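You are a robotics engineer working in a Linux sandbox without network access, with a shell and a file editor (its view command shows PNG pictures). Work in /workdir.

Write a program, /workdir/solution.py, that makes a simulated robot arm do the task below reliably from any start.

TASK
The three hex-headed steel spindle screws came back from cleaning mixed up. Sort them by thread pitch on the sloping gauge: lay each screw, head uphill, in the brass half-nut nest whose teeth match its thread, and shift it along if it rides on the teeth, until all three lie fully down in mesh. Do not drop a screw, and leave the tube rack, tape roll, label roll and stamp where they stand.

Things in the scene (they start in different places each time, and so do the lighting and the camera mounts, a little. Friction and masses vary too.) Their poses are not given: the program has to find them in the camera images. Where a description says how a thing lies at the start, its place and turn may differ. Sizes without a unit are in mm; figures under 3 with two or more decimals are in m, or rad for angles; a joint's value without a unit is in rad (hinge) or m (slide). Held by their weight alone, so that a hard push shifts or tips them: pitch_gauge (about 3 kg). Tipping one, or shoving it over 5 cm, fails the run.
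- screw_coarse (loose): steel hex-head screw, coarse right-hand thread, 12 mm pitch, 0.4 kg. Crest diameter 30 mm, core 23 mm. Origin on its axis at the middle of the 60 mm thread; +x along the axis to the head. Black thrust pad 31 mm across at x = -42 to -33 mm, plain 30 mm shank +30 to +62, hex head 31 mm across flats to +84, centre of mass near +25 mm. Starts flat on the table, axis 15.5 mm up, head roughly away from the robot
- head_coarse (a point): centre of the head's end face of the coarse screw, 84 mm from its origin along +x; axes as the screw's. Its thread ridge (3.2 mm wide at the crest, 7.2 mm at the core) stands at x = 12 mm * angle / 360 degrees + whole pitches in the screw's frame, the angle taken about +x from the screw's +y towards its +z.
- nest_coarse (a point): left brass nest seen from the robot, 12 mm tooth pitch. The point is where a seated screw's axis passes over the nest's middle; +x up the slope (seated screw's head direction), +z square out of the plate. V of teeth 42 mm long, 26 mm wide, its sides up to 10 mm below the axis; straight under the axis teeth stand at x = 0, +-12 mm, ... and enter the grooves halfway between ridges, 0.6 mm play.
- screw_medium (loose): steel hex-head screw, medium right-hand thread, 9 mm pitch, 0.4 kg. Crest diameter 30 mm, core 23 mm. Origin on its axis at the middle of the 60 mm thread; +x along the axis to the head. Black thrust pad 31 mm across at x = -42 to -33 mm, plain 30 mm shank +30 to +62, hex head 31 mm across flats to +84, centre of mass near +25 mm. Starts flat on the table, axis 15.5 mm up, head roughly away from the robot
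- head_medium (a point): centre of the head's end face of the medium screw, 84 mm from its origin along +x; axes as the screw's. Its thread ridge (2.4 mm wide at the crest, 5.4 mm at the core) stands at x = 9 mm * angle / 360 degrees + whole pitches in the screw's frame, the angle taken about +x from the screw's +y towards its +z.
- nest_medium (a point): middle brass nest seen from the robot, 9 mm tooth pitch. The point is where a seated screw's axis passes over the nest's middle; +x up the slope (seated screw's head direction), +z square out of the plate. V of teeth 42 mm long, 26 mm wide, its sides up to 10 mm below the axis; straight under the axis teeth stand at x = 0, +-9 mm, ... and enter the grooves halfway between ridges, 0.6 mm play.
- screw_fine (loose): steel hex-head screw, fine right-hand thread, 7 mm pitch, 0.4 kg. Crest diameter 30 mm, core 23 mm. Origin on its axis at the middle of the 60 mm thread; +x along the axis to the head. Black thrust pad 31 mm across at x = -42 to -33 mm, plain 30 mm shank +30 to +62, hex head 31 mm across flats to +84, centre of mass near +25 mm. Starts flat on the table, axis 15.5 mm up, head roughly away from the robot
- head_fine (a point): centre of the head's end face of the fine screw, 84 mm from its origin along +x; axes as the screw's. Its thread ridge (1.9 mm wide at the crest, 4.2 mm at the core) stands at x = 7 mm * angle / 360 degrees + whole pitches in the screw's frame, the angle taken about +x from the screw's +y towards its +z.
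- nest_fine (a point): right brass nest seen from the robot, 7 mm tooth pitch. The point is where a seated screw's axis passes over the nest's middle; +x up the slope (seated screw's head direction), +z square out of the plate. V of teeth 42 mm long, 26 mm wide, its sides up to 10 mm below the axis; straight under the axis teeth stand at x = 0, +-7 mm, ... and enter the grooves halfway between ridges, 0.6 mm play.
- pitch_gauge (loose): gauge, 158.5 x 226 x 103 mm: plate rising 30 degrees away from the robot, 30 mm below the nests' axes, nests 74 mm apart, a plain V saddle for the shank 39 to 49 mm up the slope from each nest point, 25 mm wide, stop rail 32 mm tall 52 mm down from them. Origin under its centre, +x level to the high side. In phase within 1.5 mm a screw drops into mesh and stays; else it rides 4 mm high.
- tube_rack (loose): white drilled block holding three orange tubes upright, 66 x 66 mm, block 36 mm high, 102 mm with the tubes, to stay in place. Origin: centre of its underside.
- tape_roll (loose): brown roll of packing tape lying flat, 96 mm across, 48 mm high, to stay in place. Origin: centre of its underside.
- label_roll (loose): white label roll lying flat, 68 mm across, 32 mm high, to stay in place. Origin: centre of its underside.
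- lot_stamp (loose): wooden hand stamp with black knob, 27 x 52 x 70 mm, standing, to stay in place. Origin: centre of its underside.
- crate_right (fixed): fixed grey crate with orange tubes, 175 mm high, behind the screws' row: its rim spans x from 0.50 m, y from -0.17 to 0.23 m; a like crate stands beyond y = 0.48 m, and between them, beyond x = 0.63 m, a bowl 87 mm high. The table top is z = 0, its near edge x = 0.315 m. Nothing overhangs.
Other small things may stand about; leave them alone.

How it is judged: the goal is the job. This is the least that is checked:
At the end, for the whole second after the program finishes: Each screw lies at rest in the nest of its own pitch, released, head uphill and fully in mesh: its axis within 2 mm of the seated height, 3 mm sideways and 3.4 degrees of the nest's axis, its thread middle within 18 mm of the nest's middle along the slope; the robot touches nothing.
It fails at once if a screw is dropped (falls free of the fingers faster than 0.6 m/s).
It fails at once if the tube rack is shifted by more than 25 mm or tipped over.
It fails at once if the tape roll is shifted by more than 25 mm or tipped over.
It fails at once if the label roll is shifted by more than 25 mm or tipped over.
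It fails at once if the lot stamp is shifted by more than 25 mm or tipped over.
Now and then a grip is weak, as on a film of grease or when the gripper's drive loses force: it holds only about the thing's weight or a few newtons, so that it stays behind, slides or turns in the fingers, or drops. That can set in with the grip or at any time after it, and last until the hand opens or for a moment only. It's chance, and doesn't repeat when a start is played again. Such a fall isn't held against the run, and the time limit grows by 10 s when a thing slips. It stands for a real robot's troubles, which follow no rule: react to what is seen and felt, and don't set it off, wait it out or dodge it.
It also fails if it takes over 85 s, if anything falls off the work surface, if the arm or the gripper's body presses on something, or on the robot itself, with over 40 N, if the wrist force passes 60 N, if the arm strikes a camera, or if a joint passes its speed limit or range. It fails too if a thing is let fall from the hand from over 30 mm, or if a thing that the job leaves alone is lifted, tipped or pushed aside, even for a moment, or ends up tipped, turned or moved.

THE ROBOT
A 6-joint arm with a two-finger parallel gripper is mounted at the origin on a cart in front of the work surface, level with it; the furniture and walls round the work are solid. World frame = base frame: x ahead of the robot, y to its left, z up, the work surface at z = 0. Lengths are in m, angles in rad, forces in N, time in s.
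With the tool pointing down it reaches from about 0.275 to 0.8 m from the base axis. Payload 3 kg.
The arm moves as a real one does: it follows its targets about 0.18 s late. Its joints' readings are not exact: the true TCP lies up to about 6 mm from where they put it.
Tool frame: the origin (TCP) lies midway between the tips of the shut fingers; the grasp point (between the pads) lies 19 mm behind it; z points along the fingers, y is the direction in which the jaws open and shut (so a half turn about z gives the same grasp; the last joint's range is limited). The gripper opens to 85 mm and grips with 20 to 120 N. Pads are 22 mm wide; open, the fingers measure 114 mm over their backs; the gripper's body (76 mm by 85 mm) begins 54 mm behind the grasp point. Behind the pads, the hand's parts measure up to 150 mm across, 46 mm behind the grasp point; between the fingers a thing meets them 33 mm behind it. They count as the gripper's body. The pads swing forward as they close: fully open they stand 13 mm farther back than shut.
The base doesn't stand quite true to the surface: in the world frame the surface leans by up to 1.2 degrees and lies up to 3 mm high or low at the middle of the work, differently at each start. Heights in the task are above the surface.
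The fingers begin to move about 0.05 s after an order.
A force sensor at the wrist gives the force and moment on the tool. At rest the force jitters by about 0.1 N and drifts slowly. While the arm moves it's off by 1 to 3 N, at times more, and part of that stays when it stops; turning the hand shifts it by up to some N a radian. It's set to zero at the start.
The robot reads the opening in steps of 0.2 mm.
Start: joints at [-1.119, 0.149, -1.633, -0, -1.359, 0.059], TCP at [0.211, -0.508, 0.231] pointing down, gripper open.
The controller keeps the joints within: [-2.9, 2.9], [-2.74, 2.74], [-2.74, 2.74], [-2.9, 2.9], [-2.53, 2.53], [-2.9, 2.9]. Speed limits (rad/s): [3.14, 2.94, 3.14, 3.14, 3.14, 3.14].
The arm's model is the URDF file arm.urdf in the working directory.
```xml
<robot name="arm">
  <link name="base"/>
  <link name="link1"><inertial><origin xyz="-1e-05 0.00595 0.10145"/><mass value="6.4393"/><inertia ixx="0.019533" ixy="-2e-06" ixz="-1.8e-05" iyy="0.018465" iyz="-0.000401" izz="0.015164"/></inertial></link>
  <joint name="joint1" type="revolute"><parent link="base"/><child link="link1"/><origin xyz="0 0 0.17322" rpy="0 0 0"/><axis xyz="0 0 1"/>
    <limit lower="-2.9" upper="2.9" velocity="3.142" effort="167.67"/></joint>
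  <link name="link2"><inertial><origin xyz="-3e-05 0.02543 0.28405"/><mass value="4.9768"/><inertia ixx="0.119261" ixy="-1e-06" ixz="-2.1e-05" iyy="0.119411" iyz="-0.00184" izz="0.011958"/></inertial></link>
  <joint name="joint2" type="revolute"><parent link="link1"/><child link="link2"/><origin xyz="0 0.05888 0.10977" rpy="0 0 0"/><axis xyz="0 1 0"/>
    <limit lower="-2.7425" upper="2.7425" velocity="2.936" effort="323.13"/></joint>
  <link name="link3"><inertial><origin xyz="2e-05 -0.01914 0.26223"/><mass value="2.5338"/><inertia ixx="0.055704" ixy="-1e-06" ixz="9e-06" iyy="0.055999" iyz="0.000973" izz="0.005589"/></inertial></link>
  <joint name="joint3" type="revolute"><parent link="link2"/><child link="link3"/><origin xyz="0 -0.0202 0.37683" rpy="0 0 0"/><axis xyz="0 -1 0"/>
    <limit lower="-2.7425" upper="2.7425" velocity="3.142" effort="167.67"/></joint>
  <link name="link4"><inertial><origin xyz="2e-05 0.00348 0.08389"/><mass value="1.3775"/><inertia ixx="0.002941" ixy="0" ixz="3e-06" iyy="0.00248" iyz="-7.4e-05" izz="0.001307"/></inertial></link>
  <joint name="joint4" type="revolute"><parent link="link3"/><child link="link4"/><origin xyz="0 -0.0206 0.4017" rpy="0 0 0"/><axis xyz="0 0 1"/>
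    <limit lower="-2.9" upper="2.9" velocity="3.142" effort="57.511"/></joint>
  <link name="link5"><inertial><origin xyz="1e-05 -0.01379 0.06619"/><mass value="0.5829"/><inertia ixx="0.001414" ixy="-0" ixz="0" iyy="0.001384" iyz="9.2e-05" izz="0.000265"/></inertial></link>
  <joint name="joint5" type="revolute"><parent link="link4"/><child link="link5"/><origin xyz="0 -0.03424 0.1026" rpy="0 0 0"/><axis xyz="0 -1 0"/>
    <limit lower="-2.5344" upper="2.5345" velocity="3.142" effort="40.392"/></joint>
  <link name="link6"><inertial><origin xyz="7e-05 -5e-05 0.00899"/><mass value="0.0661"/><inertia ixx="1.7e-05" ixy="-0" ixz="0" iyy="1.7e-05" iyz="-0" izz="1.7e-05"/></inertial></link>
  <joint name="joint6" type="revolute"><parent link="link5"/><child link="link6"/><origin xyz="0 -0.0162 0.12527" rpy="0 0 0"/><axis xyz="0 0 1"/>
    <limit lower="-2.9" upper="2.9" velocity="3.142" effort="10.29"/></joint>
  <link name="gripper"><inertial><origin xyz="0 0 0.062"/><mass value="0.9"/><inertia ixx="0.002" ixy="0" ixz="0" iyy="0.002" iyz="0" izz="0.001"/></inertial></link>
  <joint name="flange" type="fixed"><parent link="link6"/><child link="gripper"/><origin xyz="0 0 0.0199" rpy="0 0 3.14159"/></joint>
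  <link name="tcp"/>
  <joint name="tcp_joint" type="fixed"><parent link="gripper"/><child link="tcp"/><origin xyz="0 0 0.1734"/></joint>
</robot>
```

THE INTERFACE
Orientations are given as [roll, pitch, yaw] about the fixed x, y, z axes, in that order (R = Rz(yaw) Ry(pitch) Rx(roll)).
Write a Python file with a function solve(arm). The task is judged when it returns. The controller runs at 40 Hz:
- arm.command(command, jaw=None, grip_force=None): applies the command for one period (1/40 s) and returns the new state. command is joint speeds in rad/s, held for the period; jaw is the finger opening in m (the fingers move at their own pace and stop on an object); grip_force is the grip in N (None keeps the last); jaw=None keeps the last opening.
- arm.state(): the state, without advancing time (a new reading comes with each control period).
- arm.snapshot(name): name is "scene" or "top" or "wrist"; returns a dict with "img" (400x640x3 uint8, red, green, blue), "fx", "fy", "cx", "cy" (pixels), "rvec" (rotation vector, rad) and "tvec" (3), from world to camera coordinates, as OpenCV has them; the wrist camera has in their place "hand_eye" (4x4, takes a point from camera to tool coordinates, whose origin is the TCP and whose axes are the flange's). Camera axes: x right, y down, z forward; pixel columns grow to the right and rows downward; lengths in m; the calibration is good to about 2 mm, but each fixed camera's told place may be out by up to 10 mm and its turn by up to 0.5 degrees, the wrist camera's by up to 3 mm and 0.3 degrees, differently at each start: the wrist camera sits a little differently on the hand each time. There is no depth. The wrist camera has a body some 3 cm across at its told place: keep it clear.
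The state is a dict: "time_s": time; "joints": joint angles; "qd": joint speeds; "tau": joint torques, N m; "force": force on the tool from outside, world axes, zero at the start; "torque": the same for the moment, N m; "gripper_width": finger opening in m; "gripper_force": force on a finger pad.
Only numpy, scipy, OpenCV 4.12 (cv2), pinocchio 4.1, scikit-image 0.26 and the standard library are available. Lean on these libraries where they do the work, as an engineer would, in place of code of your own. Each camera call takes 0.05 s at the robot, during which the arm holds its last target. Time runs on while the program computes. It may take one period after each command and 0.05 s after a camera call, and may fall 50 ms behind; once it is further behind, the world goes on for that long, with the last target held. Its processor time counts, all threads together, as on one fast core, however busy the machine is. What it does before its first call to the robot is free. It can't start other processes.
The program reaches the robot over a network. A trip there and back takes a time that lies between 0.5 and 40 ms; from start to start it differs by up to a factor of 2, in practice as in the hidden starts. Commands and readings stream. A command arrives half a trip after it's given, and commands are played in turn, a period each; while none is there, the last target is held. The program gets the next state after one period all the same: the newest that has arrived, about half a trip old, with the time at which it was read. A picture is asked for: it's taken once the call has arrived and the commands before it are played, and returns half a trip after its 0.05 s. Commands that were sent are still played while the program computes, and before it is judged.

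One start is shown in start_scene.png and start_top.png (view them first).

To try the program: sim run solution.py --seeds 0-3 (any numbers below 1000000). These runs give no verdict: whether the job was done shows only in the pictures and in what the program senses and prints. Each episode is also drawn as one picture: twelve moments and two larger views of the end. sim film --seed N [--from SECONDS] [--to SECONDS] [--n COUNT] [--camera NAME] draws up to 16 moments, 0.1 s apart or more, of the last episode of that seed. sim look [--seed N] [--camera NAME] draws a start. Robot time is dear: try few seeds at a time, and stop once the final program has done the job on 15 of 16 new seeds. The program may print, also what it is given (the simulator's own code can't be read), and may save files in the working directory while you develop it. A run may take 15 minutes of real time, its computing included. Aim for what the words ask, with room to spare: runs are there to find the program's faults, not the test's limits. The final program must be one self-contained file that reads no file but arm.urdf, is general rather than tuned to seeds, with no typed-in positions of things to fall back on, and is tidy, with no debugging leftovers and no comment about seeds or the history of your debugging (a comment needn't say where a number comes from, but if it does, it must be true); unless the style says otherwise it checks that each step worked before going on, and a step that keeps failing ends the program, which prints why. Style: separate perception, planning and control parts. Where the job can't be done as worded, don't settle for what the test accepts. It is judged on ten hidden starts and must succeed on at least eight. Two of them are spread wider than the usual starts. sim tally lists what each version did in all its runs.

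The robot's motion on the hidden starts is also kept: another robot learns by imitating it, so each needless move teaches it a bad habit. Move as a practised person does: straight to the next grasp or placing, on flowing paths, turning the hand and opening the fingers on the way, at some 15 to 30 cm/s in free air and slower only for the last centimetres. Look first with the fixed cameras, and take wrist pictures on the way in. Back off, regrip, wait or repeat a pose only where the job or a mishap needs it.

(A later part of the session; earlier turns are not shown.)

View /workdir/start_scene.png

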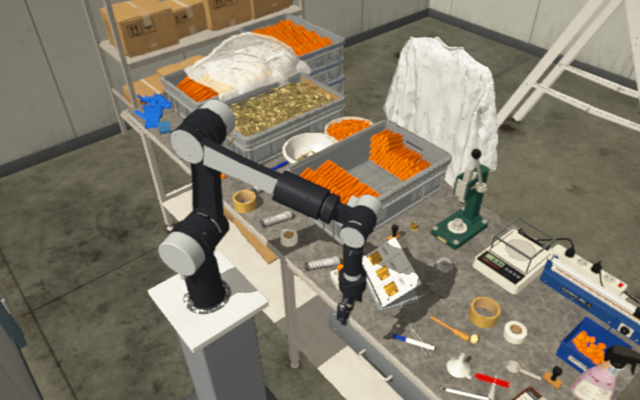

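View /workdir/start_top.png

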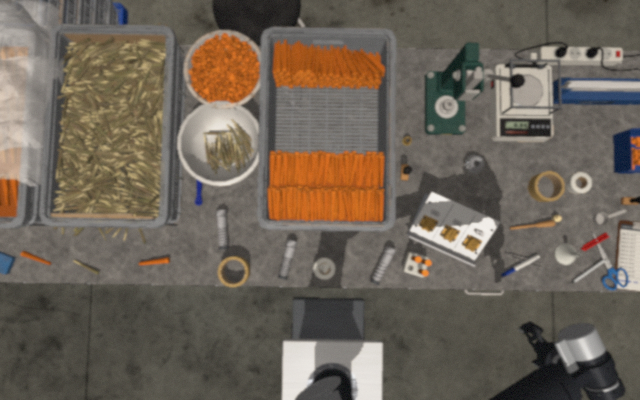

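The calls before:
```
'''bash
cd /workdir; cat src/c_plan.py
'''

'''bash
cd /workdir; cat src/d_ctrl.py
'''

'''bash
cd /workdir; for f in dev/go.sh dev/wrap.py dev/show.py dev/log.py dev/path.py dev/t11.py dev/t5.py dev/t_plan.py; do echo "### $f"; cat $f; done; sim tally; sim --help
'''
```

```text
# ======================================================================================
# Planning
# ======================================================================================

FREE_SPEED = 0.28            # m/s
ACCELERATION = 0.8           # m/s^2, along the path and across it
JOINT_SPEED = 2.1            # rad/s
JOINT_RANGE = np.array([2.9, 2.74, 2.74, 2.9, 2.53, 2.9]) - 0.03
TURN_LENGTH = 0.15           # m of path that a turn of the hand by 1 rad counts as
SCREW_WIDTH = 30 * MM
HAND_DOWN = offset(roll=np.pi)


class Kinematics:
    def __init__(self):
        self.model = pin.buildModelFromUrdf("arm.urdf")
        self.data = self.model.createData()
        self.tcp = self.model.getFrameId("tcp")

    def forward(self, joints):
        pin.framesForwardKinematics(self.model, self.data, joints)
        return self.data.oMf[self.tcp].homogeneous

    def inverse(self, pose, joints):
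        """The joint angles for a tool pose that lie nearest to the given ones."""
        for _ in range(60):
            now = self.forward(joints)
            error = np.concatenate([pose[:3, 3] - now[:3, 3],
                                    pin.log3(pose[:3, :3] @ now[:3, :3].T)])
            if error @ error < 1e-9:
                return joints
            jacobian = pin.computeFrameJacobian(self.model, self.data, joints, self.tcp,
                                                pin.LOCAL_WORLD_ALIGNED)
            step = np.linalg.solve(jacobian.T @ jacobian + 1e-6 * np.eye(6), jacobian.T @ error)
            joints = joints + step * min(1, 0.3 / np.abs(step).max())
        raise Failure(f"the arm cannot reach {np.round(pose[:3, 3], 3)}")

    def strain(self, pose):
        """The cost of a tool pose: none with a well bent wrist, infinite if out of range."""
        azimuth = np.arctan2(pose[1, 3], pose[0, 3])
        guess = np.array([azimuth, 0, -2, 0, -1, wrap(azimuth - heading(pose), 2 * np.pi)])
        try:
            joints = self.inverse(pose, guess)
        except Failure:
            return np.inf
        if joints[4] > -0.13 or np.any(np.abs(joints) > JOINT_RANGE - 0.1):
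            return np.inf
        return (max(0.3 + joints[4], 0) / 0.09) ** 2


@dataclass
class Waypoint:
    pose: np.ndarray
    speed: float = FREE_SPEED    # on the way to it
    rounding: float = 0.08       # how far before and after it the path may leave the corner


def coordinates(pose):
    """Place and angles of the tool as six numbers in which straight lines make good paths."""
    angles = pin.rpy.matrixToRpy((pose @ HAND_DOWN)[:3, :3])
    azimuth = np.arctan2(pose[1, 3], pose[0, 3])
    angles[2] = azimuth + wrap(angles[2] - azimuth, 2 * np.pi)
    return np.r_[pose[:3, 3], angles * TURN_LENGTH]


def poses_at(points):
    """The tool poses for rows of such coordinates."""
    poses = np.tile(np.eye(4), (len(points), 1, 1))
    poses[:, :3, :3] = Rotation.from_euler("xyz", points[:, 3:] / TURN_LENGTH).as_matrix()
    poses[:, :3, 3] = points[:, :3]
    return poses @ HAND_DOWN


def smooth_path(start, waypoints, spacing):
    """Distances along straight legs with rounded corners, and the pose and speed limit at each."""
    corners = np.array([coordinates(start)] + [coordinates(w.pose) for w in waypoints])
    legs = np.diff(corners, axis=0)
    lengths = np.linalg.norm(legs, axis=1) + 1e-9
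    points, speeds, t = [corners[:1]], [[waypoints[0].speed]], np.linspace(0, 1, 13)[:, None]
    for i, (here, following) in enumerate(zip(waypoints, waypoints[1:])):
        corner = corners[i + 1]
        cut_in = min(here.rounding, lengths[i] * (0.5 if i else 0.999))
        cut_out = min(here.rounding, lengths[i + 1] * 0.5)
        points.append(corner - (1 - t) ** 2 * legs[i] * cut_in / lengths[i]
                      + t ** 2 * legs[i + 1] * cut_out / lengths[i + 1])
        speeds.append(np.linspace(here.speed, following.speed, len(t)))
    points, speeds = np.vstack(points + [corners[-1:]]), np.hstack(speeds + [waypoints[-1].speed])
    covered = np.r_[0, np.cumsum(np.linalg.norm(np.diff(points, axis=0), axis=1) + 1e-9)]
    stations = np.linspace(0, covered[-1], max(12, int(covered[-1] / spacing)))
    points = np.column_stack([np.interp(stations, covered, column) for column in points.T])
    return stations, poses_at(points), np.interp(stations, covered, speeds)


class Trajectory:
    """Joint targets in time along a smooth path, from a given speed down to a halt."""

    def __init__(self, kinematics, joints, speed, waypoints):
        start = kinematics.forward(joints)
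        span = np.linalg.norm(waypoints[-1].pose[:3, 3] - start[:3, 3])
        stations, poses, limit = smooth_path(start, waypoints, np.clip(span / 30, 1 * MM, 10 * MM))
        path = [joints]
        for pose in poses[1:]:
            path.append(kinematics.inverse(pose, 2 * path[-1] - path[max(len(path) - 2, 0)]))
        if np.any(np.abs(path) > JOINT_RANGE):
            raise Failure("the way leads out of a joint's range")
        self.length, self.joints = stations[-1], CubicSpline(stations, path)
        step = stations[1]
        bend = np.linalg.norm(np.gradient(np.gradient(poses[:, :3, 3], step, axis=0), step, axis=0),
                              axis=1)
        speeds = np.min([limit, np.sqrt(1.5 * ACCELERATION / (bend + 1e-6)),
                         JOINT_SPEED / (np.abs(self.joints(stations, 1)).max(1) + 1e-6)], axis=0)
        gain = 2 * ACCELERATION * stations
        squares = np.maximum(speeds ** 2, speed ** 2 - gain)
        squares[0], squares[-1] = speed ** 2, 0
        squares = np.minimum.accumulate(squares - gain) + gain
        squares = np.minimum.accumulate((squares + gain)[::-1])[::-1] - gain
        speeds = np.sqrt(np.maximum(squares, 0))
        times = np.r_[0, np.cumsum(2 * step / (speeds[1:] + speeds[:-1]))]
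        self.duration, self.progress = times[-1], CubicHermiteSpline(times, stations, speeds)


@functools.cache
def hand_points(opening):
    """Points on the outside of hand and wrist, in the tool frame, for a finger opening."""
    body = [(thickness * np.cos(angle), 43 * np.sin(angle), -back)
            for angle in np.arange(12) * np.pi / 6
            for thickness, back in ((30, 85), (39, 103), (39, 130), (43, 160), (43, 195))]
    return np.vstack(hand_parts(opening) + [np.array(body) * MM])


def box_distance(points, low, high):
    outside = np.maximum(low - points, points - high)
    return np.linalg.norm(np.maximum(outside, 0), axis=-1) + np.minimum(outside.max(-1), 0)


@dataclass(eq=False)
class Screw:
    pose: np.ndarray
    on_gauge: bool = False
    lost: bool = False       # it has to be looked for
    held: np.ndarray = None  # its pose in the tool frame while it is gripped
    pitch: float = None
    ridge: float = 0.0       # x at which the ridge crosses the screw's +y side

    def level(self, hand_roll=0.0):
        """The roll about its axis that the held screw has when the hand has the given one."""
        up = self.held[:3, :3].T @ (0, 0, -1)
        return hand_roll + np.arctan2(up[1], up[2])


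@dataclass
class Grasp:
    along: float             # where on the screw's axis
    lean: float              # of the hand towards the screw's tip
    roll: float              # of the hand about the screw's axis
    depth: float             # of the finger tips beyond the axis
    opening: float

    @functools.cached_property
    def tool(self):
        """The tool's pose in the frame of a screw whose z is square to what it lies on."""
        return (offset(x=self.along, roll=self.roll) @ offset(pitch=-self.lean) @ HAND_DOWN
                @ offset(z=self.depth))

    @property
    def slant(self):
        """The hand comes in over the screw's tip, so the camera sees all of the thread."""
        return min(self.lean + 14 * DEG, 40 * DEG)

    def way_in(self, distance):
        back = offset(roll=self.roll) @ offset(pitch=-self.slant)
        return moved(self.tool, back[:3, 2] * distance)


def grasp_choices():
    """(cost, grasp), from the most natural one to the most awkward."""
    choices = []
    for along, lean, roll, opening in itertools.product(
            (42, 36, 30, 10, -14), (3, 8, 12, 16, 20, 26, 32), range(-24, 25, 4), (46, 40)):
        tilt = np.sin(abs(roll) * DEG)
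        lowest_corner = 11 * np.sin(lean * DEG) + max((opening / 2 + 7.5) * tilt - 2, 21.5 * tilt)
        depth = min(9, (13 - lowest_corner) / np.cos(lean * DEG) / np.cos(roll * DEG))
        if depth >= 4:
            cost = (min(((along - 36) / 7) ** 2, 14 - along / 20) + ((lean - 8) / 6) ** 2 + (roll / 9) ** 2
                    + (46 - opening) / 4 + ((9 - depth) / 3) ** 2)
            choices.append((cost, Grasp(along * MM, lean * DEG, roll * DEG, depth * MM,
                                        opening * MM)))
    return sorted(choices, key=lambda choice: choice[0])


class Workspace:
    """Where everything is believed to be, and the grasps and routes that keep clear of it."""

    GRASPS = grasp_choices()
    ROOM = 16 * MM           # kept round the hand where there is that much
    LEAST_ROOM = 3 * MM

    def __init__(self, kinematics, camera, gauge, bystanders, screws):
        self.kinematics, self.camera = kinematics, camera
        self.gauge, self.bystanders, self.screws = gauge, bystanders, screws
        self.table = 0.0
        self.top_error = np.zeros(3)     # what has to be added to a place seen from the top
        self.gauge_measured = False

    def nest(self, pitch):
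        return self.gauge @ offset(y=NEST_Y[pitch])

    def register(self, screw, pose):
        """Take over the measured pose of a screw that the top camera had found. What that
        camera got wrong about it, it got wrong about all else that only it has seen."""
        shift = pose[:3, 3] - screw.pose[:3, 3]
        for other in self.screws:
            if other.pitch is None:
                other.pose = moved(other.pose, shift)
        if not self.gauge_measured:
            self.gauge = moved(self.gauge, shift)
        self.bystanders[:, :2] += shift[:2]
        self.top_error += shift
        self.table += shift[2]
        screw.pose = pose

    def others(self, screw, only_on_gauge=False):
        return [other.pose for other in self.screws
                if other is not screw and other.on_gauge >= only_on_gauge]

    def resting(self, screw):
        """The screw's frame, rolled so that its z stands square to what it lies on."""
        up = screw.pose[:3, :3].T @ (self.gauge[:3, 2] if screw.on_gauge else (0, 0, 1))
        return screw.pose @ offset(roll=np.arctan2(-up[1], up[2]))

    def clearance(self, tools, opening, target, held=None):
        """Per tool pose, the least distance of the hand, the camera and a held screw from
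        everything but the table and the screw that is being handled."""
        body = np.vstack([hand_points(opening), self.camera])
        radii = np.r_[np.zeros(len(body) - 1), 19 * MM]
        if held is not None:
            axis = apply(held, np.outer(np.linspace(-34, 76, 6) * MM, (1, 0, 0)))
            body, radii = np.vstack([body, axis]), np.r_[radii, np.full(len(axis), 19 * MM)]
        points = body @ tools[:, :3, :3].transpose(0, 2, 1) + tools[:, None, :3, 3]
        on_table, inset = points - (0, 0, self.table), np.array([WALL_INSET, WALL_INSET, 0])
        distances = [box_distance(on_table, *FIXTURES[2])]
        for low, high in FIXTURES[:2]:
            distances.append(box_distance(on_table, low + inset, high - inset))
            distances.append(box_distance(on_table, low + (0, 0, RIM_UNDERSIDE), high))
        for x, y, radius, top in self.bystanders:
            beside = np.hypot(points[..., 0] - x, points[..., 1] - y) - radius
            above = on_table[..., 2] - top
            distances.append(np.where((beside > 0) & (above > 0), np.hypot(beside, above),
                                      np.maximum(beside, above)))
        local = apply(inverse(self.gauge), points) / MM
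        distances.append(box_distance(local, (-62, -113, -110), (98, 113, -30)) * MM)
        distances.append(box_distance(local, (-58, -113, -30), (-52, 113, 2)) * MM)
        for pose in self.others(target):
            local = apply(inverse(pose), points)
            local[..., 0] -= np.clip(local[..., 0], -32 * MM, 74 * MM)
            distances.append(np.linalg.norm(local, axis=-1) - 18 * MM)
        return (np.min(distances, axis=0) - radii).min(axis=1)

    def _crowding(self, room):
        """The cost of having no more than this room."""
        return (max(self.ROOM - room, 0) / (3 * MM)) ** 2 if room > self.LEAST_ROOM else np.inf

    def grasp(self, screw):
        """The most natural grasp that leaves room round the hand, there and on the way in."""
        resting, best, least = self.resting(screw), None, np.inf
        for first in range(0, len(self.GRASPS), 16):
            batch = [choice for choice in self.GRASPS[first:first + 16] if choice[0] < least]
            for opening in {grasp.opening for _, grasp in batch}:
                group = [choice for choice in batch if choice[1].opening == opening]
                tools = resting @ np.array([grasp.tool for _, grasp in group])
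                for (cost, grasp), tool, room in zip(group, tools,
                                                     self.clearance(tools, opening, screw)):
                    if cost + self._crowding(room) >= least:
                        continue
                    way = np.array([resting @ grasp.way_in(back * MM) for back in (25, 50, 80)])
                    room = min(room, self.clearance(way, opening, screw).min())
                    cost += self._crowding(room) + self.kinematics.strain(tool)
                    if cost < least:
                        best, least = grasp, cost
                        _room=room
        if best is None:
            raise Failure("there is no room for the hand round a screw")
        DBG("grasp",best,_room)
        return best

    def way_out(self, screw, grasp, tool):
        """The pose to lift a gripped screw to: straight up unless a slant leaves more room."""
        resting, heights = self.resting(screw), np.array([20, 45, 75]) * MM
        rolled = resting @ offset(roll=grasp.roll)
        ups = [resting[:3, 2], rolled[:3, 2], (rolled @ offset(pitch=-grasp.slant))[:3, 2]]
        lifts = [np.array([moved(tool, up * height) for height in heights]) for up in ups]
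        return max(lifts, key=lambda lift: min(
            self.clearance(lift, SCREW_WIDTH, screw, screw.held).min(), self.ROOM))[-1]

    def free_spot(self, screw):
        """The nearest pose on the table where a held screw can be laid and taken up well."""
        natural = self.GRASPS[0][1]
        lying = [offset(x, y, self.table + AXIS_HEIGHT, yaw=0.5 * np.arctan2(y, x))
                 for x in np.arange(0.385, 0.52, 0.025) for y in np.arange(-0.2, 0.45, 0.02)]
        lying.sort(key=lambda pose: np.linalg.norm(pose[:3, 3] - screw.pose[:3, 3]))
        for first in range(0, len(lying), 20):
            poses = np.array(lying[first:first + 20])
            tools = poses @ offset(roll=screw.level()) @ inverse(screw.held)
            room = np.minimum(self.clearance(tools, natural.opening, screw, screw.held),
                              self.clearance(poses @ natural.tool, natural.opening, screw))
            for pose, tool in zip(poses[room > self.ROOM], tools[room > self.ROOM]):
                if self.kinematics.strain(tool) < 1:
                    return pose, tool
        raise Failure("there is no free spot to lay a screw down")

    def seated(self, screw, roll):
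        """The pose in which a held screw lies in mesh in its nest with the hand rolled by `roll`.
        Teeth stand under the axis at whole pitches; a groove lies over them when the ridge
        passes the top of the screw there."""
        turn = screw.level(roll)
        ridge_on_top = screw.ridge + screw.pitch * (np.pi / 2 - turn) / (2 * np.pi)
        along = -wrap(ridge_on_top, screw.pitch)
        return self.nest(screw.pitch) @ offset(x=along, roll=turn)

    def seating_roll(self, screw):
        """The least roll of the hand that leaves room at the nest and keeps the wrist bent."""
        best, least = None, np.inf
        for roll in np.array([0, -4, 4, -8, 8, -12, 12, -17, 17, 23]) * DEG:
            cost = (roll / (6 * DEG)) ** 2
            if cost > least:
                break
            tool = self.seated(screw, roll) @ inverse(screw.held)
            room = self.clearance(tool[None], 42 * MM, screw)[0]
            cost += self._crowding(room) + self.kinematics.strain(tool)
            if cost < least:
                best, least = roll, cost
                DBG("roll",roll,room)
        return best

    def route(self, start, departure, arrival, opening, target):
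        """The shortest way from the departure's waypoints to the arrival's that keeps clear. It
        passes in front of the crate and rises only as far as it has to."""
        a, b = coordinates(departure[-1].pose if departure else start), coordinates(arrival[0].pose)
        (crate_x, crate_right, _), (_, crate_left, _) = FIXTURES[0]
        corners = np.array([crate_right - 0.02, crate_left + 0.05])
        shares = np.unique(np.clip((corners - a[1]) / (b[1] - a[1] + 1e-9), 0.2, 0.8))
        options = [] if np.linalg.norm((b - a)[:3]) > 0.12 else [(0, np.empty((0, 6)))]
        for front, height in itertools.product(crate_x - np.array([0.075, 0.1, 0.13]),
                                               self.table + np.arange(0.09, 0.25, 0.025)):
            vias = a + shares[:, None] * (b - a)
            before_crate = (vias[:, 1] > crate_right - 0.06) & (vias[:, 1] < crate_left + 0.09)
            vias[before_crate, 0] = np.minimum(vias[before_crate, 0], front)
            vias[:, 2] = np.maximum(vias[:, 2], height)
            length = np.linalg.norm(np.diff(np.vstack([a, vias, b]), axis=0), axis=1).sum()
            options.append((length + 0.5 * height - 0.2 * front, vias))
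        best, most, tried = None, -np.inf, set()
        for _, vias in sorted(options, key=lambda option: option[0]):
            if vias.tobytes() in tried:
                continue
            tried.add(vias.tobytes())
            middle_part = [Waypoint(poses_at(via[None])[0], rounding=0.15) for via in vias]
            waypoints = departure + middle_part + arrival
            stations, poses, _ = smooth_path(start, waypoints, 25 * MM)
            from_ends = np.minimum(stations, stations[-1] - stations)
            wanted = np.interp(from_ends, (0, 0.04, 0.08, 0.16), (-0.03, 0, 0.005, 0.025))
            spare = np.min(self.clearance(poses, opening, target, target.held) - wanted)
            if spare > most:
                best, most = waypoints, spare
            if spare > 0:
                break
        DBG("route",len(tried),most)
        if most < -0.015:
            raise Failure("there is no clear way for the hand")
        return best
```

```text
# ======================================================================================
# Control
# ======================================================================================

PERIOD = 1 / 40
ARM_LAG = 0.18               # s by which the arm follows its targets
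EXPOSURE_LEAD = 0.05         # s from taking a picture to the reading that comes with it
GRIP_FORCE = 60              # N
BUMP_FORCE = 14              # N of change in the wrist force that stops a move
TOUCH_FORCE = 3.5            # N by which a support must relieve the wrist


class Slip(Failure):
    """The screw is not in the fingers."""


class Robot:
    """Streams joint targets, and watches the wrist force and the grip while it does."""

    def __init__(self, arm, kinematics):
        self.arm, self.kinematics = arm, kinematics
        self.history = deque([arm.state()], maxlen=12)
        self.target = np.array(self.state["joints"], float)
        self.targets = deque([(self.state["time_s"], self.target)], maxlen=12)
        self.velocity = np.zeros(6)
        self.opening, self.holding = None, False
        self.trajectory, self.clock = None, 0.0

    @property
    def state(self):
        return self.history[-1]

    @property
    def tool(self):
        """Where the tool is."""
        return self.kinematics.forward(np.array(self.state["joints"], float))

    @property
    def aim(self):
        """Where the tool has been told to be."""
        return self.kinematics.forward(self.target)

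    def force(self, readings=2):
        return np.mean([state["force"] for state in list(self.history)[-readings:]], axis=0)

    def sag(self):
        """How far load and friction keep the tool from where it should be by now."""
        times, targets = zip(*self.targets)
        due = [np.interp(self.state["time_s"] - ARM_LAG, times, joint) for joint in zip(*targets)]
        return self.tool[:3, 3] - self.kinematics.forward(np.array(due))[:3, 3]

    def _record(self, state):
        if state["time_s"] > self.state["time_s"]:
            self.history.append(state)
            self.targets.append((state["time_s"], self.target))

    def tick(self, joints=None):
        """One control period towards the given joint angles, or at rest."""
        wanted = np.zeros(6) if joints is None else (joints - self.target) / PERIOD
        self.velocity = wanted / max(1, np.abs(wanted).max() / (1.2 * JOINT_SPEED))
        self.target = self.target + self.velocity * PERIOD
        self._record(self.arm.command(self.velocity, self.opening, GRIP_FORCE))
        if self.holding and self.state["gripper_width"] < SCREW_WIDTH - 9 * MM:
            self.holding = False
            raise Slip("the screw slipped out of the fingers")

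    def step_to(self, pose):
        self.tick(self.kinematics.inverse(pose, self.target))

    def plan(self, waypoints):
        """Start on a new path, running on smoothly from the present motion."""
        aim = self.aim
        ahead = self.kinematics.forward(self.target + self.velocity * 0.1)
        speed = np.linalg.norm(ahead[:3, 3] - aim[:3, 3]) / 0.1
        if 0.02 < speed < 5 * np.linalg.norm(waypoints[0].pose[:3, 3] - aim[:3, 3]):
            waypoints = [Waypoint(ahead, max(speed, waypoints[0].speed), 0.05)] + waypoints
        self.trajectory = Trajectory(self.kinematics, self.target, speed, waypoints)
        self.clock = 0.0

    def run(self, leave=0.0, bump=BUMP_FORCE):
        """Follow the path until only `leave` metres of it are left, or else to a halt."""
        path, usual = self.trajectory, self.force(3)
        while self.clock < path.duration and path.length - path.progress(self.clock) >= leave:
            self.clock = min(self.clock + PERIOD, path.duration)
            self.tick(path.joints(path.progress(self.clock)))
            self._watch_force(usual, bump)

    def arrive(self, bump=BUMP_FORCE):
        """Follow the path to its end and let the arm catch up."""
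        usual = self.force(3)
        self.run(bump=bump)
        for _ in range(12):
            self.tick()
            self._watch_force(usual, bump)
            if np.linalg.norm(self.tool[:3, 3] - self.aim[:3, 3]) < 2 * MM:
                break

    def _watch_force(self, usual, limit):
        if np.linalg.norm(self.force(1) - usual) > limit:
            before = np.array(self.history[-min(5, len(self.history))]["joints"], float)
            for _ in range(8):
                self.tick(before)
            raise Failure("the hand met something on its way")

    def brake(self):
        while np.abs(self.velocity).max() > 0.05:
            self.tick(self.target + self.velocity * 0.7 * PERIOD)

    def top_picture(self):
        return View(self.arm.snapshot("top"))

    def picture(self):
        """A wrist picture, with the pose that the moving hand had when it was taken."""
        shot = self.arm.snapshot("wrist")
        self._record(self.arm.state())
        joints = CubicHermiteSpline(*([state[key] for state in self.history]
                                      for key in ("time_s", "joints", "qd")))
        tool = self.kinematics.forward(joints(self.state["time_s"] - EXPOSURE_LEAD))
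        return View(shot, tool, self.state["gripper_width"])

    def grip(self):
        self.opening = 0.0
        for _ in range(30):
            self.tick()
            widths = [state["gripper_width"] for state in list(self.history)[-4:]]
            if np.ptp(widths) < 0.7 * MM and widths[-1] < SCREW_WIDTH + 7 * MM:
                break
        if not SCREW_WIDTH - 7 * MM < widths[-1] < SCREW_WIDTH + 7 * MM:
            raise Slip("the fingers did not close on the screw")
        self.holding = True

    def release(self, opening):
        self.holding, self.opening = False, opening
        for _ in range(40):
            self.tick()
            if self.state["gripper_width"] > opening - 7 * MM:
                return
        raise Failure("the fingers do not open")

    def lower(self, goal, up):
        """Lower the tool against the direction `up` to the pose `goal`, and a little beyond if
        need be, until its load is supported. Returns how far above the goal it came to rest."""
        def height(pose):
            return up @ (pose[:3, 3] - goal[:3, 3])

        level, unloaded, sag = height(self.aim), self.force(4) @ up, np.zeros(3)
        start = coordinates(moved(self.aim, -up * level))
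        speed = np.interp(level, *LOWERING_SPEED)
        for ticks in itertools.count(1):
            if self.force(1) @ up - unloaded > TOUCH_FORCE:
                break
            if level < -9 * MM:
                raise Failure("the screw found no support")
            level -= np.interp(level, *LOWERING_SPEED) * PERIOD
            sag += 0.2 * (np.clip(self.sag(), -1 * MM, 1 * MM) - sag)
            line = start + min(ticks / 6, 1) * (coordinates(goal) - start)
            line = moved(poses_at(line[None])[0], up * (up @ sag) - sag)
            self.step_to(moved(line, up * level))
        rest = height(self.tool)
        resting = moved(self.aim, up * (rest - 0.5 * MM - level))
        for _ in range(3):
            self.step_to(resting)
        DBG("lower",rest/MM,sag/MM,self.force(1) @ up - unloaded)
        return rest

LOWERING_SPEED=((1 * MM, 5 * MM, 14 * MM), (0.008, 0.018, 0.04))


# ======================================================================================
# The job
# ======================================================================================

ATTEMPTS = 5                 # per screw
RELEASE_OPENING = 44 * MM
SHANK_START = 25 * MM        # nearer the tip the pads hold only the thread, and too loosely
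RIDING_HEIGHT = 3 * MM       # a touch this far above the seat is taken for the teeth's tops
SHIFT_STEP = 2.3 * MM        # less than the 3 mm within which a screw drops into mesh

# How far a guess at a screw's pose may be out, along and about the screw's axes.
FROM_THE_TOP = [5 * MM, 5 * MM, 10 * MM, 0.01 * DEG, 0.5 * DEG, 3 * DEG]
SEEN_BEFORE = [3 * MM, 3 * MM, 2 * MM, 0.01 * DEG, 0.3 * DEG, 1 * DEG]
IN_THE_HAND = [3 * MM, 1.5 * MM, 0.3 * MM, 0.5 * DEG, 0.2 * DEG, 0.3 * DEG]
IN_THE_NEST = [4 * MM, 2 * MM, 4 * MM, 2 * DEG, 2 * DEG, 2 * DEG]
DISTURBED = [6 * MM, 4 * MM, 4 * MM, 5 * DEG, 3 * DEG, 3 * DEG]


class Job:
    def __init__(self, arm):
        kinematics = Kinematics()
        camera = np.asarray(arm.snapshot("wrist")["hand_eye"])[:3, 3]
        self.robot = Robot(arm, kinematics)
        survey = Survey(self.robot.top_picture())
        gauge = survey.gauge()
        bystanders = survey.bystanders(gauge)
        found = survey.screws(gauge, bystanders, 63 * DEG)[:3]
        DBG("survey",found,gauge,bystanders)
        if len(found) < 3:
            raise Failure("the top camera does not show three screws")
        screws = [Screw(pose) for pose in sorted(found, key=lambda pose: pose[1, 3])]
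        self.space = Workspace(kinematics, camera, gauge, bystanders, screws)
        self.departure = []      # where the hand has to pass to get clear of where it is
        self.false_leads = []    # poses at which the wrist camera found no screw

    def run(self):
        for screw in self.space.screws:
            self.sort(screw)
        self.robot.plan(self.departure)
        self.robot.arrive()

    def sort(self, screw):
        """Get one screw into mesh in its nest, starting afresh after a mishap."""
        for _ in range(ATTEMPTS):
            try:
                if screw.lost:
                    self.find(screw)
                if not self.in_mesh(screw):
                    self.transfer(screw)
                if self.in_mesh(screw):
                    return
                reason = "it was not in mesh when the hand let go"
            except Failure as failure:
                reason = failure
                self.get_clear(screw)
            print(f"{self.robot.state['time_s']:.1f} s: trying again, as {reason}.")
        raise Failure(f"{ATTEMPTS} tries with one screw failed, the last as {reason}")

    def in_mesh(self, screw):
        if not screw.on_gauge or screw.pitch is None:
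            return False
        lie = inverse(self.space.nest(screw.pitch)) @ screw.pose
        return (np.all(np.abs(lie[:3, 3]) < (15 * MM, 2.5 * MM, 2 * MM))
                and lie[0, 0] > np.cos(3 * DEG))

    def transfer(self, screw):
        grasp = self.pick(screw)
        roll = self.space.seating_roll(screw)
        if grasp.along < SHANK_START or roll is None:
            self.lay_aside(screw, grasp)
            grasp = self.pick(screw)
            roll = self.space.seating_roll(screw)
        if roll is None:
            raise Failure("there is no room for the hand at the nest")
        self.carry(screw, grasp, roll)
        self.seat(screw, roll)
        self.inspect(screw)

    # ---- Picking

    def pick(self, screw):
        """Go to the screw, measuring it twice on the way in, and grip it."""
        robot, space = self.robot, self.space

        def way_in(*stages):
            return [Waypoint(space.resting(screw) @ grasp.way_in(back), speed, rounding)
                    for back, speed, rounding in stages]

        grasp = space.grasp(screw)
        robot.opening = grasp.opening
        arrival = way_in((0.14, FREE_SPEED, 0.06), (0, 0.17, 0))
        robot.plan(space.route(robot.aim, self.departure, arrival, grasp.opening, screw))
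        robot.run(leave=0.105)
        self.departure = []
        far = self.measure(screw, robot.picture(), first=True)

        grasp = space.grasp(screw)
        robot.opening = grasp.opening
        robot.plan(way_in((0.075, 0.15, 0.02), (0, 0.13, 0)))
        robot.run(leave=0.058)
        near = self.measure(screw, robot.picture(), first=False)
        self.read_thread(screw, {pitch: far[pitch] + 2 * near[pitch] for pitch in NEST_Y})

        robot.plan(way_in((0.03, 0.12, 0.015), (0.008, 0.07, 0.004), (0, 0.035, 0)))
        robot.arrive(bump=7)
        held = inverse(robot.tool) @ screw.pose
        robot.grip()
        screw.held = held
        DBG("grip",robot.state,held)
        return grasp

    def measure(self, screw, view, first):
        """Update a lying screw's pose from a wrist picture; returns the waves of its thread."""
        space = self.space
        if screw.on_gauge:
            pose = locate_screw(view, [screw.pose], UNLIKE, IN_THE_NEST, 16 * first)
        elif first:
            guesses = [screw.pose @ offset(z=z * MM, yaw=yaw * DEG)
                       for yaw in range(-9, 10, 3) for z in (-6, 6)]
            pose = locate_screw(view, guesses, BLUER, FROM_THE_TOP, 40, space.others(screw))
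        else:
            pose = locate_screw(view, [screw.pose], BLUER, SEEN_BEFORE)
        if pose is None:
            self.false_leads += [screw.pose] * (first and screw.pitch is None)
            screw.lost = True
            raise Failure("the wrist camera did not find the screw")
        if screw.pitch is None:
            space.register(screw, pose)
        screw.pose = pose
        DBG("waves",thread_waves(view, pose))
        return thread_waves(view, pose)

    def read_thread(self, screw, waves):
        if screw.pitch is None:
            taken = {other.pitch for other in self.space.screws}
            pitch = max(waves, key=lambda pitch: abs(waves[pitch]))
            if pitch in taken or any(abs(waves[other]) > 0.6 * abs(waves[pitch])
                                     for other in waves if other != pitch):
                raise Failure("the thread could not be read")
            screw.pitch = pitch
        screw.ridge = screw.pitch * np.angle(waves[screw.pitch]) / (2 * np.pi)

    # ---- Placing

    def check_hold(self, screw, view):
        """Update where the screw sits in the fingers, and return its pose."""
        guess = view.tool @ screw.held
        pose = locate_screw(view, [guess], UNLIKE, IN_THE_HAND, 12, least=0.7)
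        if pose is None:
            pads = view.tool @ offset(z=-6 * MM)
            guesses = [pads @ offset(z=z * MM, pitch=turn * DEG) @ inverse(pads) @ guess
                       for turn in range(-48, 49, 6) for z in (0, 4)]
            pose = locate_screw(view, guesses, UNLIKE, DISTURBED, 36)
        if pose is None:
            raise Failure("the screw has moved too far in the fingers")
        screw.held = inverse(view.tool) @ pose
        DBG("held",screw.held)
        return pose

    def above_nest(self, screw, roll, height, shift=0.0):
        tool = self.space.seated(screw, roll) @ inverse(screw.held)
        return moved(tool, self.space.gauge[:3, :3] @ (shift, 0, height))

    def carry(self, screw, grasp, roll):
        """Take the screw to just above its nest, sighting it against the gauge twice."""
        robot, space = self.robot, self.space

        def sight():
            view = robot.picture()
            screws = space.others(screw, True) + [self.check_hold(screw, view)]
            space.gauge = locate_gauge(view, space.gauge, screws, rough=not space.gauge_measured)
            space.gauge_measured = True

        def descent(*stages):
            return [Waypoint(self.above_nest(screw, roll, height), speed, rounding)
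                    for height, speed, rounding in stages]

        if np.linalg.norm((robot.aim - self.above_nest(screw, roll, 0))[:3, 3]) > 20 * MM:
            lift = [Waypoint(space.way_out(screw, grasp, robot.aim), 0.22, 0.05)]
            arrival = descent((0.08, FREE_SPEED, 0.05), (0.008, 0.12, 0))
            robot.plan(space.route(robot.aim, lift, arrival, SCREW_WIDTH, screw))
            robot.run(leave=0.038)
            sight()
            robot.plan(descent((0.024, 0.1, 0.012), (0.005, 0.05, 0)))
            robot.run(leave=0.009)
        else:
            robot.plan([Waypoint(moved(robot.aim, space.gauge[:3, 2] * 12 * MM), 0.06, 0.005)]
                       + descent((0.016, 0.06, 0)))
            robot.arrive()
        sight()
        for _ in range(2):
            astray = coordinates(robot.aim) - coordinates(self.above_nest(screw, roll, 14 * MM))
            up = space.gauge[:3, 2]
            if max(np.linalg.norm(np.cross(up, astray[:3])), np.linalg.norm(astray[3:])) < 4 * MM:
                break
            robot.plan(descent((0.02, 0.08, 0)))
            robot.arrive()
            sight()

    def seat(self, screw, roll):
        """Lower the screw in phase with the teeth; shift it along while it rides on them."""
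        robot, up = self.robot, self.space.gauge[:3, 2]
        steps = int(screw.pitch / 2 / SHIFT_STEP + 0.5)
        heights = {}

        def touch(shift):
            if heights:
                over = up @ (robot.aim - self.above_nest(screw, roll, 0))[:3, 3] + 5.5 * MM
                robot.plan([Waypoint(moved(robot.aim, up * 5.5 * MM), 0.04, 0.001),
                            Waypoint(self.above_nest(screw, roll, over, shift), 0.04)])
                robot.arrive(bump=2 * BUMP_FORCE)
            heights[shift] = robot.lower(self.above_nest(screw, roll, 0, shift), up)
            DBG("seat",heights[shift],inverse(self.space.nest(screw.pitch)) @ robot.tool @ screw.held,inverse(self.space.nest(screw.pitch)) @self.space.seated(screw, roll))

        for shift in sorted(np.arange(-steps, steps + 1) * SHIFT_STEP, key=abs):
            touch(shift)
            if heights[shift] < RIDING_HEIGHT or np.ptp(list(heights.values())) > 2 * MM:
                break
        if heights[shift] > min(heights.values()):
            touch(min(heights, key=heights.get))
        screw.pose, screw.on_gauge = robot.tool @ screw.held, True
        self.let_go(screw)

    def let_go(self, screw):
        robot = self.robot
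        robot.release(RELEASE_OPENING)
        screw.held = None
        back = (robot.aim @ offset(pitch=12 * DEG))[:3, 2]
        self.departure = [Waypoint(moved(robot.aim, -0.13 * back), 0.2, 0.04)]

    def inspect(self, screw):
        """Measure how the screw lies, from a picture taken on the way out."""
        robot, space = self.robot, self.space
        robot.plan(self.departure)
        robot.run(leave=0.028)
        view = robot.picture()
        space.gauge = locate_gauge(view, space.gauge, space.others(screw, True) + [screw.pose])
        pose = locate_screw(view, [screw.pose], UNLIKE, IN_THE_NEST, 24)
        if pose is None:
            screw.lost = True
            raise Failure("the screw did not stay where it was laid")
        screw.pose = pose
        DBG("check",inverse(space.nest(screw.pitch)) @ pose,screw,thread_waves(view,pose))

    def lay_aside(self, screw, grasp):
        """Lay a held screw on a free spot of the table, to take a better grip on it."""
        robot, space = self.robot, self.space
        pose, tool = space.free_spot(screw)
        lift = [Waypoint(space.way_out(screw, grasp, robot.aim), 0.2, 0.04)] if grasp else []
        arrival = [Waypoint(moved(tool, (0, 0, 0.06)), FREE_SPEED, 0.04),
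                   Waypoint(moved(tool, (0, 0, 0.008)), 0.1)]
        robot.plan(space.route(robot.aim, lift, arrival, SCREW_WIDTH, screw))
        robot.run(leave=0.008)
        robot.lower(tool, np.array([0, 0, 1.0]))
        screw.pose, screw.on_gauge = pose, False
        self.let_go(screw)

    # ---- After a mishap

    def get_clear(self, screw):
        """Empty the hand safely, and note the way out of where it is."""
        robot = self.robot
        if robot.holding:
            try:
                robot.brake()
                self.lay_aside(screw, None)
                return
            except Slip:
                pass
        if screw.held is not None:
            fallen = robot.tool @ screw.held
            if np.linalg.norm(middle(fallen) - middle(screw.pose)) > 30 * MM:
                screw.pose, screw.lost = fallen, True
            screw.held = None
        robot.opening = RELEASE_OPENING
        robot.brake()
        rise = self.space.table + 0.14 - robot.aim[2, 3]
        if rise > 0.01 and not self.departure:
            self.departure = [Waypoint(robot.aim @ offset(z=-rise), 0.2, 0.04)]

    def find(self, screw):
        """Look for a screw that is not where it was thought to be."""
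        near_gauge = not Survey.off_gauge(middle(screw.pose), self.space.gauge)
        searches = [self.find_on_table, self.find_on_gauge]
        for search in searches[::-1] if near_gauge else searches:
            pose = search(screw)
            if pose is not None:
                screw.pose, screw.lost = pose, False
                screw.on_gauge = search == self.find_on_gauge
                return
        raise Failure("a screw is nowhere to be seen")

    def go_look(self, screw, pose):
        robot = self.robot
        robot.plan(self.space.route(robot.aim, self.departure, [Waypoint(pose)], RELEASE_OPENING,
                                    screw))
        self.departure = []
        robot.arrive()

    def find_on_table(self, screw):
        """Draw the arm back out of the top camera's way and look with that."""
        space = self.space
        azimuth = np.arctan2(*self.robot.aim[1::-1, 3])
        self.go_look(screw, offset(yaw=azimuth) @ offset(0.3, 0, 0.2, pitch=-10 * DEG) @ HAND_DOWN)
        survey = Survey(self.robot.top_picture())
        for pose in survey.screws(space.gauge, space.bystanders, np.pi):
            pose = moved(pose, space.top_error)
            if not any(overlap(pose, known) for known in space.others(screw) + self.false_leads):
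                return pose
        return None

    def find_on_gauge(self, screw):
        space = self.space
        self.go_look(screw, space.gauge @ offset(-0.045, 0, 0.11, pitch=-5 * DEG) @ HAND_DOWN)
        view, others = self.robot.picture(), space.others(screw, True)
        space.gauge, space.gauge_measured = locate_gauge(view, space.gauge, others, True), True
        guesses = [space.gauge @ offset(0.02, y * MM, z * MM, yaw=yaw * DEG) @ offset(x=-0.02)
                   for y in range(-111, 112, 37) for z in (-10, 2) for yaw in range(-48, 49, 6)]
        return locate_screw(view, guesses, UNLIKE, DISTURBED, 36, others, least=0.7)


def solve(arm):
    try:
        Job(arm).run()
    except Failure as failure:
        print(f"Stopped: {failure}.")
```

```text
### dev/go.sh
#!/bin/bash
# usage: go.sh seed...   (runs the instrumented build, keeps the log as data/run_SEED.pkl)
cd /workdir; cat src/a_head.py src/b_perc.py src/c_plan.py src/d_ctrl.py $EXTRA dev/wrap.py > dev/build.py
for s in "$@"; do rm -f data/last_*.pkl; sim run dev/build.py --seeds $s | grep -v "^1 run"; mv data/last_*.pkl data/run_$s.pkl
python -c "
import pickle,re;print('\n'.join(l for l in pickle.load(open('data/run_$s.pkl','rb')).get('text',[]) if re.search('''${SHOW:-.}''',l)))"; done
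### dev/wrap.py


# ---------------- development wrapper ----------------
import pickle, time, traceback
_LOG=dict(states=[],shots=[],events=[]); _ARM=[None]
def _p(T): return "[%6.1f %6.1f %6.1f | %5.1f %5.1f %5.1f]"%(*(T[:3,3]*1e3),*(pin.rpy.matrixToRpy(T[:3,:3])/DEG))
def _w(w): return " ".join("%d:%.2f@%.2f"%(round(k*1e3),abs(a),np.angle(a)/2/np.pi*k*1e3) for k,a in w.items())
def DBG(k,*a):
    t=_LOG['states'][-1]['time_s'] if _LOG['states'] else 0
    if k in("gauge","screw"): _LOG['events'].append((k,t,len(_LOG['shots'])-1,a[0].tool,a[1],a[2],a[3])); m="%s n=%d m=%.2f"%(_p(a[1]),len(a[2]),a[3])
    elif k=="extra": _LOG['events'].append((k,t,len(_LOG['shots'])-1,a[0].tool,a[1])); return
    elif k=="cand": return
    elif k=="grasp": g=a[0]; m="x=%.0f lean=%.0f roll=%.0f d=%.1f w=%.0f room=%.1f"%(g.along/MM,g.lean/DEG,g.roll/DEG,g.depth/MM,g.opening/MM,a[1]/MM)
    elif k=="roll": m="%.0f room=%.1f"%(a[0]/DEG,a[1]/MM)
    elif k=="waves": m=_w(a[0])
    elif k=="held": m=_p(a[0])
    elif k=="grip": m="w=%.1f f=%.0f F=%s %s"%(a[0]['gripper_width']/MM,a[0]['gripper_force'],a[0]['force'].round(1),_p(a[1]))
    elif k=="seat": m="h=%.1f at %s wanted %s"%(a[0]/MM,_p(a[1]),_p(a[2]))
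    elif k=="check": m="%s p=%.0f ridge=%.2f %s"%(_p(a[0]),a[1].pitch/MM,a[1].ridge/MM,_w(a[2])); _LOG['events'].append((k,t,a[0],a[1].pitch,a[1].ridge,a[2]))
    elif k=="survey": m=" ".join(_p(p) for p in a[0])+" G"+_p(a[1])
    else: m=" ".join("%.3f"%x if isinstance(x,float) else str(x) for x in a)
    _LOG.setdefault('text',[]).append("%6.2f %-6s %s"%(t,k,m))
class _Rec:
    def __init__(s,a): s.a=a
    def state(s): return s.a.state()
    def command(s,c,jaw=None,grip_force=None):
        st=s.a.command(c,jaw,grip_force); _LOG['states'].append(dict(st,cmd=np.array(c),jaw=jaw)); return st
    def snapshot(s,n):
        r=s.a.snapshot(n); _LOG['shots'].append(dict(r,name=n,t=s.a.state()['time_s'],w=s.a.state()['gripper_width'])); return r
_solve=solve
def solve(arm):
    try: _solve(_Rec(arm))
    except BaseException: traceback.print_exc(file=__import__('sys').stdout); raise
    finally:
        pickle.dump(_LOG,open("data/last_%d.pkl"%(time.time()*1e3),"wb"))
### dev/show.py
import pickle,sys
def DBG(*a): pass
exec(open("src/a_head.py").read()+open("src/b_perc.py").read())
def show(seeds,kinds=("screw","gauge"),cols=6,z=2.0,box=(220,60,440,360),sel=None):
    ims=[]
    for seed in seeds:
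        L=pickle.load(open(f"data/run_{seed}.pkl","rb")); by={}
        for e in L['events']:
            if e[0] in kinds: by.setdefault(e[2],[]).append(e)
        for n,(i,es) in enumerate(by.items()):
            if sel and n not in sel: continue
            im=cv2.resize(L['shots'][i]['img'][...,::-1],None,fx=z,fy=z,interpolation=cv2.INTER_CUBIC)
            for e in es:
                v=View(L['shots'][i],e[3],L['shots'][i]['w'])
                for p in (v.project(apply(e[4],e[5][:,:3]))+.5)*z-.5: cv2.circle(im,tuple(np.round(p*16).astype(int)),14,(0,0,255) if e[0]=='screw' else(255,0,0),-1,cv2.LINE_AA,4)
            im=im[int(box[1]*z):int(box[3]*z),int(box[0]*z):int(box[2]*z)].copy(); cv2.putText(im,"%s %.1f"%(seed,es[0][1]),(5,20),0,.6,(0,255,0),2); ims.append(im)
    while len(ims)%cols and len(ims)>cols: ims.append(ims[0]*0)
    cv2.imwrite("data/r.png",np.vstack([np.hstack(ims[i:i+cols]) for i in range(0,len(ims),cols)]))
if __name__=="__main__": eval(sys.argv[1])
### dev/log.py
import pickle,sys,numpy as np
sys.path.insert(0,'dev'); from pl import fk
np.set_printoptions(linewidth=200,suppress=True,precision=2,floatmode='fixed')
L=pickle.load(open(f"data/run_{sys.argv[1]}.pkl","rb"))['states']; a,b,k=map(float,sys.argv[2:5])
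for i,l in enumerate(L):
    if a<=l['time_s']<=b and i%k==0:
        T=fk(l['joints']); v=np.linalg.norm(fk(l['joints']+l['qd']*.01)[:3,3]-T[:3,3])*100
        print("%.3f"%l['time_s'],(T[:3,3]*1e3).round(1),"v=%.3f"%v,l['force'],l['torque']@T[:3,:3],"%.1f %.1f"%(l['gripper_width']*1e3,l['gripper_force']))
### dev/path.py
import pickle,sys,numpy as np,cv2
from pl import fk
ims=[]
for seed in sys.argv[1:]:
    L=pickle.load(open(f"data/run_{seed}.pkl","rb"))['states']
    t=np.array([l['time_s'] for l in L]); P=np.array([fk(l['joints'])[:3,3] for l in L]); v=np.array([np.linalg.norm(fk(l['joints']+l['qd']*.01)[:3,3]-p)*100 for l,p in zip(L,P)]); w=np.array([l['gripper_width'] for l in L])
    print(seed,"stalls",[(round(a,1),round(b,2)) for a,b in zip(t.tolist(),np.diff(t).tolist()) if b>0.125])
    im=np.full((560,1900,3),255,'u1'); cv2.rectangle(im,(int((.55-.23)*850),0),(int((.55+.17)*850),int(.15*850)),(200,200,200),-1)
    for i in range(len(t)-1):
        c=(0,0,220) if w[i]<.035 else (200,80,0)
        for f in(lambda k:((.55-P[k,1])*850,(.65-P[k,0])*850),lambda k:(950+(.55-P[k,1])*850,280-P[k,2]*1000),lambda k:(t[k]*45,555-v[k]*500)):
            cv2.line(im,tuple(map(int,f(i))),tuple(map(int,f(i+1))),c,1,cv2.LINE_AA)
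    for s in(.15,.3): cv2.line(im,(0,int(555-s*500)),(1900,int(555-s*500)),(180,180,180))
    ims.append(im)
cv2.imwrite("data/r.png",np.vstack(ims))
### dev/t11.py
import pickle,time,sys
DB=[]
def DBG(*a): DB.append(a)
exec(open("src/a_head.py").read()+open("src/b_perc.py").read())
np.set_printoptions(linewidth=200,suppress=True,precision=2)
for seed in sys.argv[1:]:
  L=pickle.load(open(f"data/run_{seed}.pkl","rb")); E=L['events']
  for i,e in enumerate(E):
    if e[0]=='check':
        g=[x for x in E[:i] if x[0]=='gauge'][-1]; s=L['shots'][g[2]]; v=View(s,g[3],s['w']); nest=g[4]@offset(y=NEST_Y[e[3]])
        guess=nest@offset(x=e[2][0,3]+.002,z=-.002,roll=np.arctan2(e[2][2,1],e[2][2,2]))
        p=locate_screw(v,[guess],UNLIKE,[4 * MM, 2 * MM, 4 * MM, 2 * DEG, 1.5 * DEG, 2 * DEG],24)
        l=inverse(nest)@p; w=thread_waves(v,nest)[e[3]]
        print(seed,"%5.1f p%2.0f"%(e[1],e[3]*1e3),l[:3,3]*1e3,pin.rpy.matrixToRpy(l[:3,:3])/DEG,"m%.2f"%DB[-1][4],"wave %.2f e=%.2f"%(abs(w),wrap(np.angle(w)/2/np.pi*e[3]+e[3]/4,e[3])*1e3),"eye",apply(inverse(nest),v.pose[:3,3]).round(3)*1e3)
### dev/t5.py
import pickle,time
DB=[]
def DBG(*a): DB.append(a)
exec(open("src/a_head.py").read()+open("src/b_perc.py").read())
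tops=pickle.load(open("data/tops.pkl","rb")); out={}
for s,shot in tops.items():
    DB.clear(); v=View(shot); sv=Survey(v); G=sv.gauge(); by=sv.bystanders(G); sc=sv.screws(G,by,63*DEG); out[s]=(G,by,[(0,p) for p in sc])
    print(s,["%.2f"%d[1] for d in DB[:3]],[("%.2f"%d[1],*d[2]) for d in DB[3:5]] and ["%.2f %.2f %.2f"%(d[1],*d[2]) for d in DB[3:5]])
pickle.dump(out,open("data/layouts.pkl","wb"))
### dev/t_plan.py
import pickle,time,sys
DB=[]
def DBG(*a): DB.append(a)
exec("".join(open(f"src/{f}.py").read() for f in("a_head","b_perc","c_plan")))
kin=Kinematics(); cam=np.array([.0706,-.0172,-.1408])
for s,(G,by,sc) in pickle.load(open("data/layouts.pkl","rb")).items():
    screws=[Screw(p) for _,p in sorted(sc[:3],key=lambda x:x[1][1,3])]; W=Workspace(kin,cam,G,by.copy(),screws); line="%2d "%s
    for sw in screws:
        t=time.process_time()
        try: g=W.grasp(sw)
        except Failure: line+="| (%3.0f %4.0f %3.0f) NONE %24s"%(*(sw.pose[:2,3]*1e3),heading(sw.pose)/DEG,""); continue
        t=time.process_time()-t; room=DB[-1][2]; held=inverse(sw.pose@g.tool)@sw.pose; rolls=[]
        for pitch in NEST_Y:
            sw.pitch=pitch; r=W.seating_roll(sw,held); rolls.append("  X" if r is None else "%3.0f"%(r/DEG))
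        line+="| (%3.0f %4.0f %3.0f) x%3.0f l%2.0f r%3.0f d%.0f w%.0f R%2.0f %s %.2f"%(*(sw.pose[:2,3]*1e3),heading(sw.pose)/DEG,g.along/MM,g.lean/DEG,g.roll/DEG,g.depth/MM,g.opening/MM,room/MM,"".join(rolls),t)
        sw.pose=moved(sw.pose,(0,0,-1))
    print(line)
version 1, dev/probe0.py: 1 runs, on seeds 0; peak wrist force 0 N, highest fall 0 mm, largest shift of a thing to be left alone 0 mm
version 2, dev/probe0.py: 4 runs, on seeds 1,3,12,20; peak wrist force 0 N, highest fall 0 mm, largest shift of a thing to be left alone 0 mm
version 3, dev/probe1.py: 1 runs, on seeds 3; peak wrist force 1 N, highest fall 0 mm, largest shift of a thing to be left alone 0 mm
version 4, dev/probe2.py: 1 runs, on seeds 3; peak wrist force 12 N, highest fall 0 mm, largest shift of a thing to be left alone 0 mm
version 5, dev/build.py: 1 runs, on seeds 3; peak wrist force 11 N, highest fall 0 mm, largest shift of a thing to be left alone 0 mm
version 6, dev/build.py: 1 runs, on seeds 3; peak wrist force 9 N, highest fall 0 mm, largest shift of a thing to be left alone 0 mm
version 7, dev/build.py: 1 runs, on seeds 3; peak wrist force 34 N, highest fall 0 mm, largest shift of a thing to be left alone 0 mm
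version 8, dev/probe3.py: 1 runs, on seeds 3; peak wrist force 61 N, highest fall 0 mm, largest shift of a thing to be left alone 0 mm
version 9, dev/probe3.py: 1 runs, on seeds 3; peak wrist force 1 N, highest fall 0 mm, largest shift of a thing to be left alone 0 mm
version 10, dev/build.py: 1 runs, on seeds 3; peak wrist force 20 N, highest fall 0 mm, largest shift of a thing to be left alone 0 mm
version 11, dev/build.py: 1 runs, on seeds 3; peak wrist force 12 N, highest fall 0 mm, largest shift of a thing to be left alone 0 mm
The program as it stands hasn't run.
usage: sim [-h] {run,look,film,tally} ...

positional arguments:
  {run,look,film,tally}

options:
  -h, --help            show this help message and exit
```

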